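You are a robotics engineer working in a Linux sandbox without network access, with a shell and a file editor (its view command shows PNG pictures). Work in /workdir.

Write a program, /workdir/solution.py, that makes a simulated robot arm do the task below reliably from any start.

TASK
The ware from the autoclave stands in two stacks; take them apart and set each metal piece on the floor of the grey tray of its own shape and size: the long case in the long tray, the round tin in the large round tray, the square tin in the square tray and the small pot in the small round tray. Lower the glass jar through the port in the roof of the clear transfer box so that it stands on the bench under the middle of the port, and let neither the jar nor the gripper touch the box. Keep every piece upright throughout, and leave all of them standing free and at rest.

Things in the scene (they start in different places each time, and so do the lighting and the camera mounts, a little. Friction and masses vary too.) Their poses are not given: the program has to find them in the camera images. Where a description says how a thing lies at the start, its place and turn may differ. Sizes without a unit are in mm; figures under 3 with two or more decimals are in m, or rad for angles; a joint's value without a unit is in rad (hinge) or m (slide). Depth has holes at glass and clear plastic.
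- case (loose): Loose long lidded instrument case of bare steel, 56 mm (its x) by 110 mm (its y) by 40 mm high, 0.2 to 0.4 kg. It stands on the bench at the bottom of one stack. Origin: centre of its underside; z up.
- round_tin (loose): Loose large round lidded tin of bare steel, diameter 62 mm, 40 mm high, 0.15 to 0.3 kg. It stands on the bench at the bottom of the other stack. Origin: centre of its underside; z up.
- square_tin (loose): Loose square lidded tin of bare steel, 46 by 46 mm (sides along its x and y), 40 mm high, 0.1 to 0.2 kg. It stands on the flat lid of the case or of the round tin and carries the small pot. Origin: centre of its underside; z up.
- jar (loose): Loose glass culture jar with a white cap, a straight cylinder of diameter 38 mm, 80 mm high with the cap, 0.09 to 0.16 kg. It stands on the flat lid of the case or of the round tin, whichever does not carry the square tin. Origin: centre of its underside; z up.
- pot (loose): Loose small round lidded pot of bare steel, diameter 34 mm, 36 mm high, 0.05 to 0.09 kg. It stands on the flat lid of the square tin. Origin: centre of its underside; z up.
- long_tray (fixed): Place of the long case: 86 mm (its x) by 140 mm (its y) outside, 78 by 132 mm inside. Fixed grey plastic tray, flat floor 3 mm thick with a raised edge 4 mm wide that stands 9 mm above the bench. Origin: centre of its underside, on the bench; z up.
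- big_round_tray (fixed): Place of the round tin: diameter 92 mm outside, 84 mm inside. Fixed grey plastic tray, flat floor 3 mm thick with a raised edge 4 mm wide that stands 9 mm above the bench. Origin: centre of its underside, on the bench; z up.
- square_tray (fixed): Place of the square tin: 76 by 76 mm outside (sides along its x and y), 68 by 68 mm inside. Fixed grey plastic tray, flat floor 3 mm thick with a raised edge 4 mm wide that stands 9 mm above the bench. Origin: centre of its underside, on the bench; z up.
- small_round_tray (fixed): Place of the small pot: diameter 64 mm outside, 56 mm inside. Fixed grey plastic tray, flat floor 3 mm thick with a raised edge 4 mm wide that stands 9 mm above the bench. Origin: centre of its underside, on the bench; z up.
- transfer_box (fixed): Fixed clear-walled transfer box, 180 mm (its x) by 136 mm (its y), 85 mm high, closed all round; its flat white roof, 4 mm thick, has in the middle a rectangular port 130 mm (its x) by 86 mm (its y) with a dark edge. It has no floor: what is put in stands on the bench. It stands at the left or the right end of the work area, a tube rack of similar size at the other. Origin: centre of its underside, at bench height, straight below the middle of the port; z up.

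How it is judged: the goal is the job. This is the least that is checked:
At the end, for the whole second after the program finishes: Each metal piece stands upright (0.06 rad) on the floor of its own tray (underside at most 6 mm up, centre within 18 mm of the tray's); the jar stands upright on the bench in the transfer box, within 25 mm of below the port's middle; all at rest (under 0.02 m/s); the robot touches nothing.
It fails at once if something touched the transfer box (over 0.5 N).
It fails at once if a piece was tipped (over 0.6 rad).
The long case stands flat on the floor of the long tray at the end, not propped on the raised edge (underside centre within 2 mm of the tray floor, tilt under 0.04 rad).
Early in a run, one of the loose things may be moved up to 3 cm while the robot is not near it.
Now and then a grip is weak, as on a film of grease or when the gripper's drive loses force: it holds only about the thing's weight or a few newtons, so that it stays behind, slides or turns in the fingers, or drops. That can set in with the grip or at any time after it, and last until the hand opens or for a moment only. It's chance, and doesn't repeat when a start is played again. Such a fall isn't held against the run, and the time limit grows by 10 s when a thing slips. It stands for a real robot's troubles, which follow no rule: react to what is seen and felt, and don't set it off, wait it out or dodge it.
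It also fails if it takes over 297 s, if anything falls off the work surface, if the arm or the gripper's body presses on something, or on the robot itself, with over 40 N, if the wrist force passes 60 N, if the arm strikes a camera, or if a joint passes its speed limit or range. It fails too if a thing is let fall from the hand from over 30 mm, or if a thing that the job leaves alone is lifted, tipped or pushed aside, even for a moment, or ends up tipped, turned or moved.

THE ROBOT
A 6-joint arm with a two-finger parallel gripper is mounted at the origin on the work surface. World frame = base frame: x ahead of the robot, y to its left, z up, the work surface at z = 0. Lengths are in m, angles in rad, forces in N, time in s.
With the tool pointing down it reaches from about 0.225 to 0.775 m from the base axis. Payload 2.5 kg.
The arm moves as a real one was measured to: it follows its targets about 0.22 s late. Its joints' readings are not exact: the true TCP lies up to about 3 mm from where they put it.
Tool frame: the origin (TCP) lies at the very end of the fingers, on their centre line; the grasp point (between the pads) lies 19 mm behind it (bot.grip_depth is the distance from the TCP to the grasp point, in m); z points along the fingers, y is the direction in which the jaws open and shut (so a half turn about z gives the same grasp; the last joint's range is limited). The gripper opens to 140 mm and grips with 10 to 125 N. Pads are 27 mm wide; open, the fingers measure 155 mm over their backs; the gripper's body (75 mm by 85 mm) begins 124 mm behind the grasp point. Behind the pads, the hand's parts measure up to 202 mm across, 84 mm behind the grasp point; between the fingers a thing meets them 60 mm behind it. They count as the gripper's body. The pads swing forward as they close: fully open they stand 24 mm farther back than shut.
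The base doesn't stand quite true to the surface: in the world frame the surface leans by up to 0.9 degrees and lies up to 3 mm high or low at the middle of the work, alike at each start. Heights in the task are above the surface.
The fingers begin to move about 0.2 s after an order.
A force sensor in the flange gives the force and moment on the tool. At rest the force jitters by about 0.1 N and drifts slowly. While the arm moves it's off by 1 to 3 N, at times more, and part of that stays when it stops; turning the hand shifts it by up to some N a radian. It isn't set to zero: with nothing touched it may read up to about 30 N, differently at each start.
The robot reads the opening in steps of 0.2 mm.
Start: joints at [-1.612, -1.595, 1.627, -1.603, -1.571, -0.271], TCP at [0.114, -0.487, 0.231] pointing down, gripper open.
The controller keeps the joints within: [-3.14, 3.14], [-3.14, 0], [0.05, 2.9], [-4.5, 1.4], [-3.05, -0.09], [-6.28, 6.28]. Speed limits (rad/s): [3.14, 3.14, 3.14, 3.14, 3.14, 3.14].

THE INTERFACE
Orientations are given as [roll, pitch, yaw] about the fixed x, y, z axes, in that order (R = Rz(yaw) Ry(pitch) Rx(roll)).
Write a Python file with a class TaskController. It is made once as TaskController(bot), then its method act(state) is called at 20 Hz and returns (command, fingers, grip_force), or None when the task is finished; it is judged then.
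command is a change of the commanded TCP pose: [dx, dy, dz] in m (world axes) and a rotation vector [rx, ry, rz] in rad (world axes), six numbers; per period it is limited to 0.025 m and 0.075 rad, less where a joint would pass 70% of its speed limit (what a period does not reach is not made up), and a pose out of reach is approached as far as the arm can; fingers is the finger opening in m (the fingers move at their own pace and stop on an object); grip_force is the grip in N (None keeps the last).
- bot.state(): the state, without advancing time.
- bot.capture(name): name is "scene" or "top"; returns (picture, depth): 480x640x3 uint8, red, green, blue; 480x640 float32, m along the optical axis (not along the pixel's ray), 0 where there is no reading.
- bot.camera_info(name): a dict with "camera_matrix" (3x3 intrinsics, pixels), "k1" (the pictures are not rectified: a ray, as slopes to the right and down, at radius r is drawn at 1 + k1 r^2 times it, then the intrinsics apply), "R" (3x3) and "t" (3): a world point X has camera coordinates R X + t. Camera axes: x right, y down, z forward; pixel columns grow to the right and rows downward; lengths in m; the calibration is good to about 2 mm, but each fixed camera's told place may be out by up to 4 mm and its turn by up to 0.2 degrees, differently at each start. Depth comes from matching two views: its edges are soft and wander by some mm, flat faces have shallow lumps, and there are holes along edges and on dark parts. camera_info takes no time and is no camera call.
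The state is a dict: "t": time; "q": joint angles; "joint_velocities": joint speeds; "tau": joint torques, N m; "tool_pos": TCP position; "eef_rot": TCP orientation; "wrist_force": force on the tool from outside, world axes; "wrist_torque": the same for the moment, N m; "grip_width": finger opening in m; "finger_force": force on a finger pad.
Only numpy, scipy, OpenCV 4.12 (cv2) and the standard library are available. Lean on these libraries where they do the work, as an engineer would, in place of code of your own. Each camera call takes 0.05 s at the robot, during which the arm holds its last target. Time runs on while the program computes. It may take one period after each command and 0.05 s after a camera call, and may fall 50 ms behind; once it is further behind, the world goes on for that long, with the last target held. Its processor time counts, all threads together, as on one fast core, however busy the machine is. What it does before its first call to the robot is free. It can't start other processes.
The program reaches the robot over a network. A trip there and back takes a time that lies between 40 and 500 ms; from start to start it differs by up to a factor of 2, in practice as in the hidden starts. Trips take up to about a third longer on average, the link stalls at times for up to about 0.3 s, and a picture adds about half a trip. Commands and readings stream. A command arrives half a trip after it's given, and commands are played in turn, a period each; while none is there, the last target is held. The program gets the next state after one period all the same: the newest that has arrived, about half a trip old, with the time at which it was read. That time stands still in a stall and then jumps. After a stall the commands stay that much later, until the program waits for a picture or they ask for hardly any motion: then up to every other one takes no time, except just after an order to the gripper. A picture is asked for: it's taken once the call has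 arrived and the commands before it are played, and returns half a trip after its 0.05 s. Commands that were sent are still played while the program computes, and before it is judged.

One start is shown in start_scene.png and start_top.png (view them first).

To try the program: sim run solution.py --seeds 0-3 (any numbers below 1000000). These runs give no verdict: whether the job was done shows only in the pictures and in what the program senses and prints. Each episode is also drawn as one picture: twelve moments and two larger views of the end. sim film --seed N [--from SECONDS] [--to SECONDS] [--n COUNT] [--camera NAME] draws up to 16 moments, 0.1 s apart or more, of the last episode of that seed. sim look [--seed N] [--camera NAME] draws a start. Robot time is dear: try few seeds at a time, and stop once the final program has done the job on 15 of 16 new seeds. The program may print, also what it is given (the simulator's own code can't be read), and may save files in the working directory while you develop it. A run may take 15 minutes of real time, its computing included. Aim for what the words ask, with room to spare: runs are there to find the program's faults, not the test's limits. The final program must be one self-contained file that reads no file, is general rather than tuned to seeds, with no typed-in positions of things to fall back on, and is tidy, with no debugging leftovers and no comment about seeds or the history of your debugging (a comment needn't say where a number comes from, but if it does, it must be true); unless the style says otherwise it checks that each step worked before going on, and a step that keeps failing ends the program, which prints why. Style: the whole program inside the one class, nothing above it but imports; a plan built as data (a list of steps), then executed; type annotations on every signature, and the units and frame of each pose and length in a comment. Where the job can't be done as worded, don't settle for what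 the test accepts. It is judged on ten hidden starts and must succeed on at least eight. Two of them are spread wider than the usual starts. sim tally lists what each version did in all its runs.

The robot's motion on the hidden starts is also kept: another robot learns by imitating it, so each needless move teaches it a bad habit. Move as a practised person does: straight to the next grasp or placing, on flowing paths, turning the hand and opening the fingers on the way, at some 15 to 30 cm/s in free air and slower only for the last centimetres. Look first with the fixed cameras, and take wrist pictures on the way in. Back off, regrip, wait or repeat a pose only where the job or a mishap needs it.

View /workdir/start_scene.png

View /workdir/start_top.png

```bash
cd /workdir; ls -la; sim --help; sim run --help; sim look --help; sim film --help; nproc; python3 -V; python3 -c "import scipy,numpy,cv2;print(scipy.__version__,numpy.__version__,cv2.__version__)"; python3 -c "import matplotlib"
```

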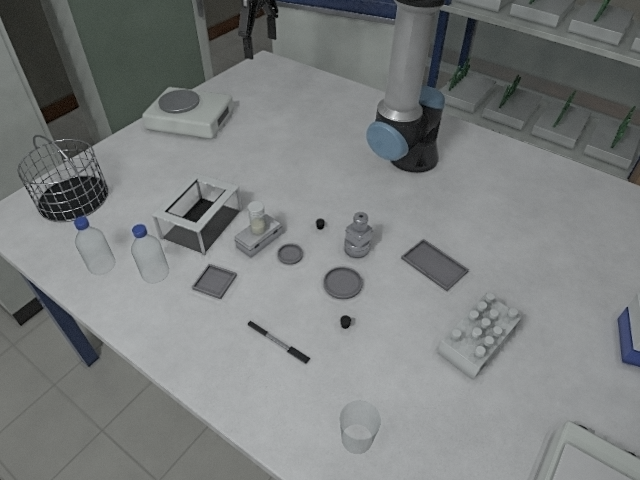

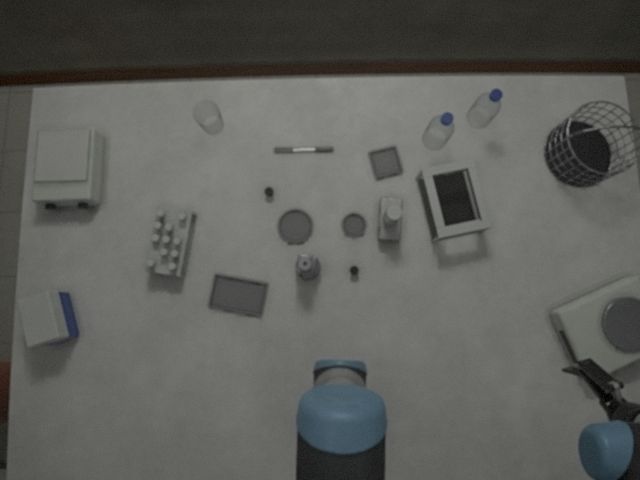

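```text
total 740
drwxr-xr-x  3 agent agent   4096 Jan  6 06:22 .
drwxr-xr-x 23 root  root    4096 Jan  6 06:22 ..
drwxr-xr-x  2 agent agent   4096 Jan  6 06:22 pics
-rw-r--r--  1 agent agent 387508 Jan  1  1970 start_scene.png
-rw-r--r--  1 agent agent 354499 Jan  1  1970 start_top.png
usage: sim [-h] {run,look,film,tally} ...

positional arguments:
  {run,look,film,tally}

options:
  -h, --help            show this help message and exit
usage: sim run [-h] [--seeds SEEDS] [--film] program

positional arguments:
  program

options:
  -h, --help     show this help message and exit
  --seeds SEEDS
  --film
usage: sim look [-h] [--seed SEED] [--camera CAMERA]

options:
  -h, --help       show this help message and exit
  --seed SEED
  --camera CAMERA
usage: sim film [-h] [--seed SEED] [--from START] [--to STOP] [--n N]
                [--camera CAMERA]

options:
  -h, --help       show this help message and exit
  --seed SEED
  --from START
  --to STOP
  --n N
  --camera CAMERA
4
Python 3.13.15
1.16.1 2.3.5 4.12.0
Traceback (most recent call last):
  File "<string>", line 1, in <module>
    import matplotlib
ModuleNotFoundError: No module named 'matplotlib'
```

```bash
cd /workdir; mkdir -p data; cat > grab.py <<'E'
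import numpy as np, pickle, time, os
class TaskController:
    def __init__(self, bot):
        self.bot=bot
        print([a for a in dir(bot) if not a.startswith('_')], bot.grip_depth)
    def act(self, state):
        d={'state':state}
        for n in ('scene','top'):
            d[n]=dict(info=self.bot.camera_info(n),caps=[])
            for i in range(3):
                d[n]['caps'].append(self.bot.capture(n)); print(self.bot.state()['t'])
        k=len(os.listdir('/workdir/data'))
        pickle.dump(d,open(f'/workdir/data/g{k}.pkl','wb'))
        if k==0: print(state, d['scene']['info'], d['top']['info'])
        return None
E
time sim run grab.py --seeds 0-1; ls data pics; sim tally
```

```text
seed 0: ran (5.15 s)
  peaks (forces smoothed over 0.04 s; joint_speed as a share of its limit): {'wrist_N': 0.03, 'joint_speed': 0.0}
  printed:
    ['MotionError', 'camera_info', 'capture', 'grip_depth', 'state'] 0.0188
    0.4167
    1.0833
    1.675
    2.2583
    2.95
    3.65
    {'t': 0.0, 'q': array([-1.61232 , -1.594512,  1.627224, -1.6035  , -1.5708  , -0.271332]), 'joint_velocities': array([ 1.09503103e-03, -6.76609785e-04, -2.27350525e-03, -7.85154890e-04,
           -1.96166766e-03, -4.39449790e-05]), 'tau': array([ 1.35871809e-02, -2.29200855e+01, -2.36886314e+01, -2.63139026e+00,
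           -8.88304105e-03,  2.93446989e-03]), 'tool_pos': array([ 0.11388664, -0.4868565 ,  0.23119284]), 'eef_rot': array([ 3.14159135e+00,  9.00663092e-06, -1.34098800e+00]), 'wrist_force': array([ 2.38659048,  4.25819838, -7.11150582]), 'wrist_torque': array([ 0.14894149, -0.0134899 ,  0.0432742 ]), 'finger_force': 0.0, 'grip_width': 0.139941} {'camera_matrix': array([[479.64406318,   0.        , 327.91996351],
           [  0.        , 479.64406318, 240.70958828],
           [  0.        ,   0.        ,   1.        ]]), 'k1': -0.075288127142035, 'R': array([[-0.57212439,  0.82015735, -0.00395022],
           [ 0.60001365,  0.41526349, -0.68376886],
           [-0.55915767, -0.39357103, -0.72968798]]), 't': array([ 0.25758006, -0.25281064,  1.440837  ])} {'camera_matrix': array([[470.62872784,   0.        , 319.99344993],
           [  0.        , 470.62872784, 239.5964998 ],
           [  0.        ,   0.        ,   1.        ]]), 'k1': -0.060057553134697114, 'R': array([[-0.00592534, -0.99992544,  0.01067686],
           [-0.98626542,  0.00408132, -0.16511775],
           [ 0.16506186, -0.0115086 , -0.98621607]]), 't': array([0.00942779, 0.5019146 , 1.13541928])}
seed 1: ran (6.59 s)
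  peaks (forces smoothed over 0.04 s; joint_speed as a share of its limit): {'wrist_N': 0.03, 'joint_speed': 0.0}
  printed:
    ['MotionError', 'camera_info', 'capture', 'grip_depth', 'state'] 0.0188
    0.575
    1.5417
    2.2917
    3.2
    4.0583
    5.0333
2 run
data:
g0.pkl
g1.pkl

pics:
version 1, grab.py: 2 runs, on seeds 0-1; peak wrist force 0 N, highest fall 0 mm, largest shift of a thing to be left alone 0 mm
The program as it stands hasn't run.

real	0m16.257s
user	0m0.032s
sys	0m0.024s
```

```bash
cd /workdir; cat > util.py <<'E'
import numpy as np, pickle, cv2
def load(k): return pickle.load(open(f'/workdir/data/g{k}.pkl','rb'))
def rays(info):
    K=info['camera_matrix']
    u,v=np.meshgrid(np.arange(640),np.arange(480))
    xd=(u-K[0,2])/K[0,0]; yd=(v-K[1,2])/K[1,1]
    x,y=xd.copy(),yd.copy()
    for i in range(10):
        s=1+info['k1']*(x*x+y*y); x=xd/s;y=yd/s
    return np.dstack([x,y,np.ones_like(x)])
def cloud(info,depth):
    return (rays(info)*depth[...,None]-info['t'])@info['R']
def proj(info,P):
    c=P@info['R'].T+info['t']; x=c[...,:2]/c[...,2:]
    x=x*(1+info['k1']*(x*x).sum(-1,keepdims=True))
    K=info['camera_matrix']
    return x*K[0,0]+K[:2,2]
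E
cat > v1.py <<'E'
from util import *
import sys
for k in (0,1):
  d=load(k); rows=[]
  for n in ('top','scene'):
    im,dep=d[n]['caps'][0]; info=d[n]['info']
    print(-info['R'].T@info['t'])
    P=cloud(info,dep)
    c=proj(info,np.array([0.5,0,0.])).astype(int)
    sl=np.s_[c[1]-110:c[1]+110,c[0]-200:c[0]+200] if n=='top' else np.s_[c[1]-130:c[1]+130,c[0]-200:c[0]+200]
    h=cv2.applyColorMap(np.clip((P[...,2]+0.015)/0.15*255,0,255).astype(np.uint8),cv2.COLORMAP_TURBO); h[dep==0]=0
    a=np.vstack([np.clip(im[...,::-1][sl]*1.5,0,255).astype(np.uint8),h[sl]])
    cv2.imwrite(f'pics/v{k}{n}.png',cv2.resize(a,None,fx=3,fy=3,interpolation=cv2.INTER_CUBIC))
    a,b=d[n]['caps'][0],d[n]['caps'][1]
    m=(a[1]>0)&(b[1]>0)
    print(np.std((a[0].astype(float)-b[0])[sl]), np.median(abs(a[1]-b[1])[m]))
E
python3 v1.py
```

View /workdir/pics/v0top.png

View /workdir/pics/v0scene.png

```text
[0.30766246 0.0204457  1.20254309]
2.085850531068594 0.002741456
[1.10471273 0.46079854 0.87951489]
1.9708569690730904 0.0029283762
[0.29250698 0.03046065 1.22502144]
2.0846990140740824 0.002870798
[1.10683912 0.43848254 0.84326061]
1.9192542881092187 0.0027918518
```

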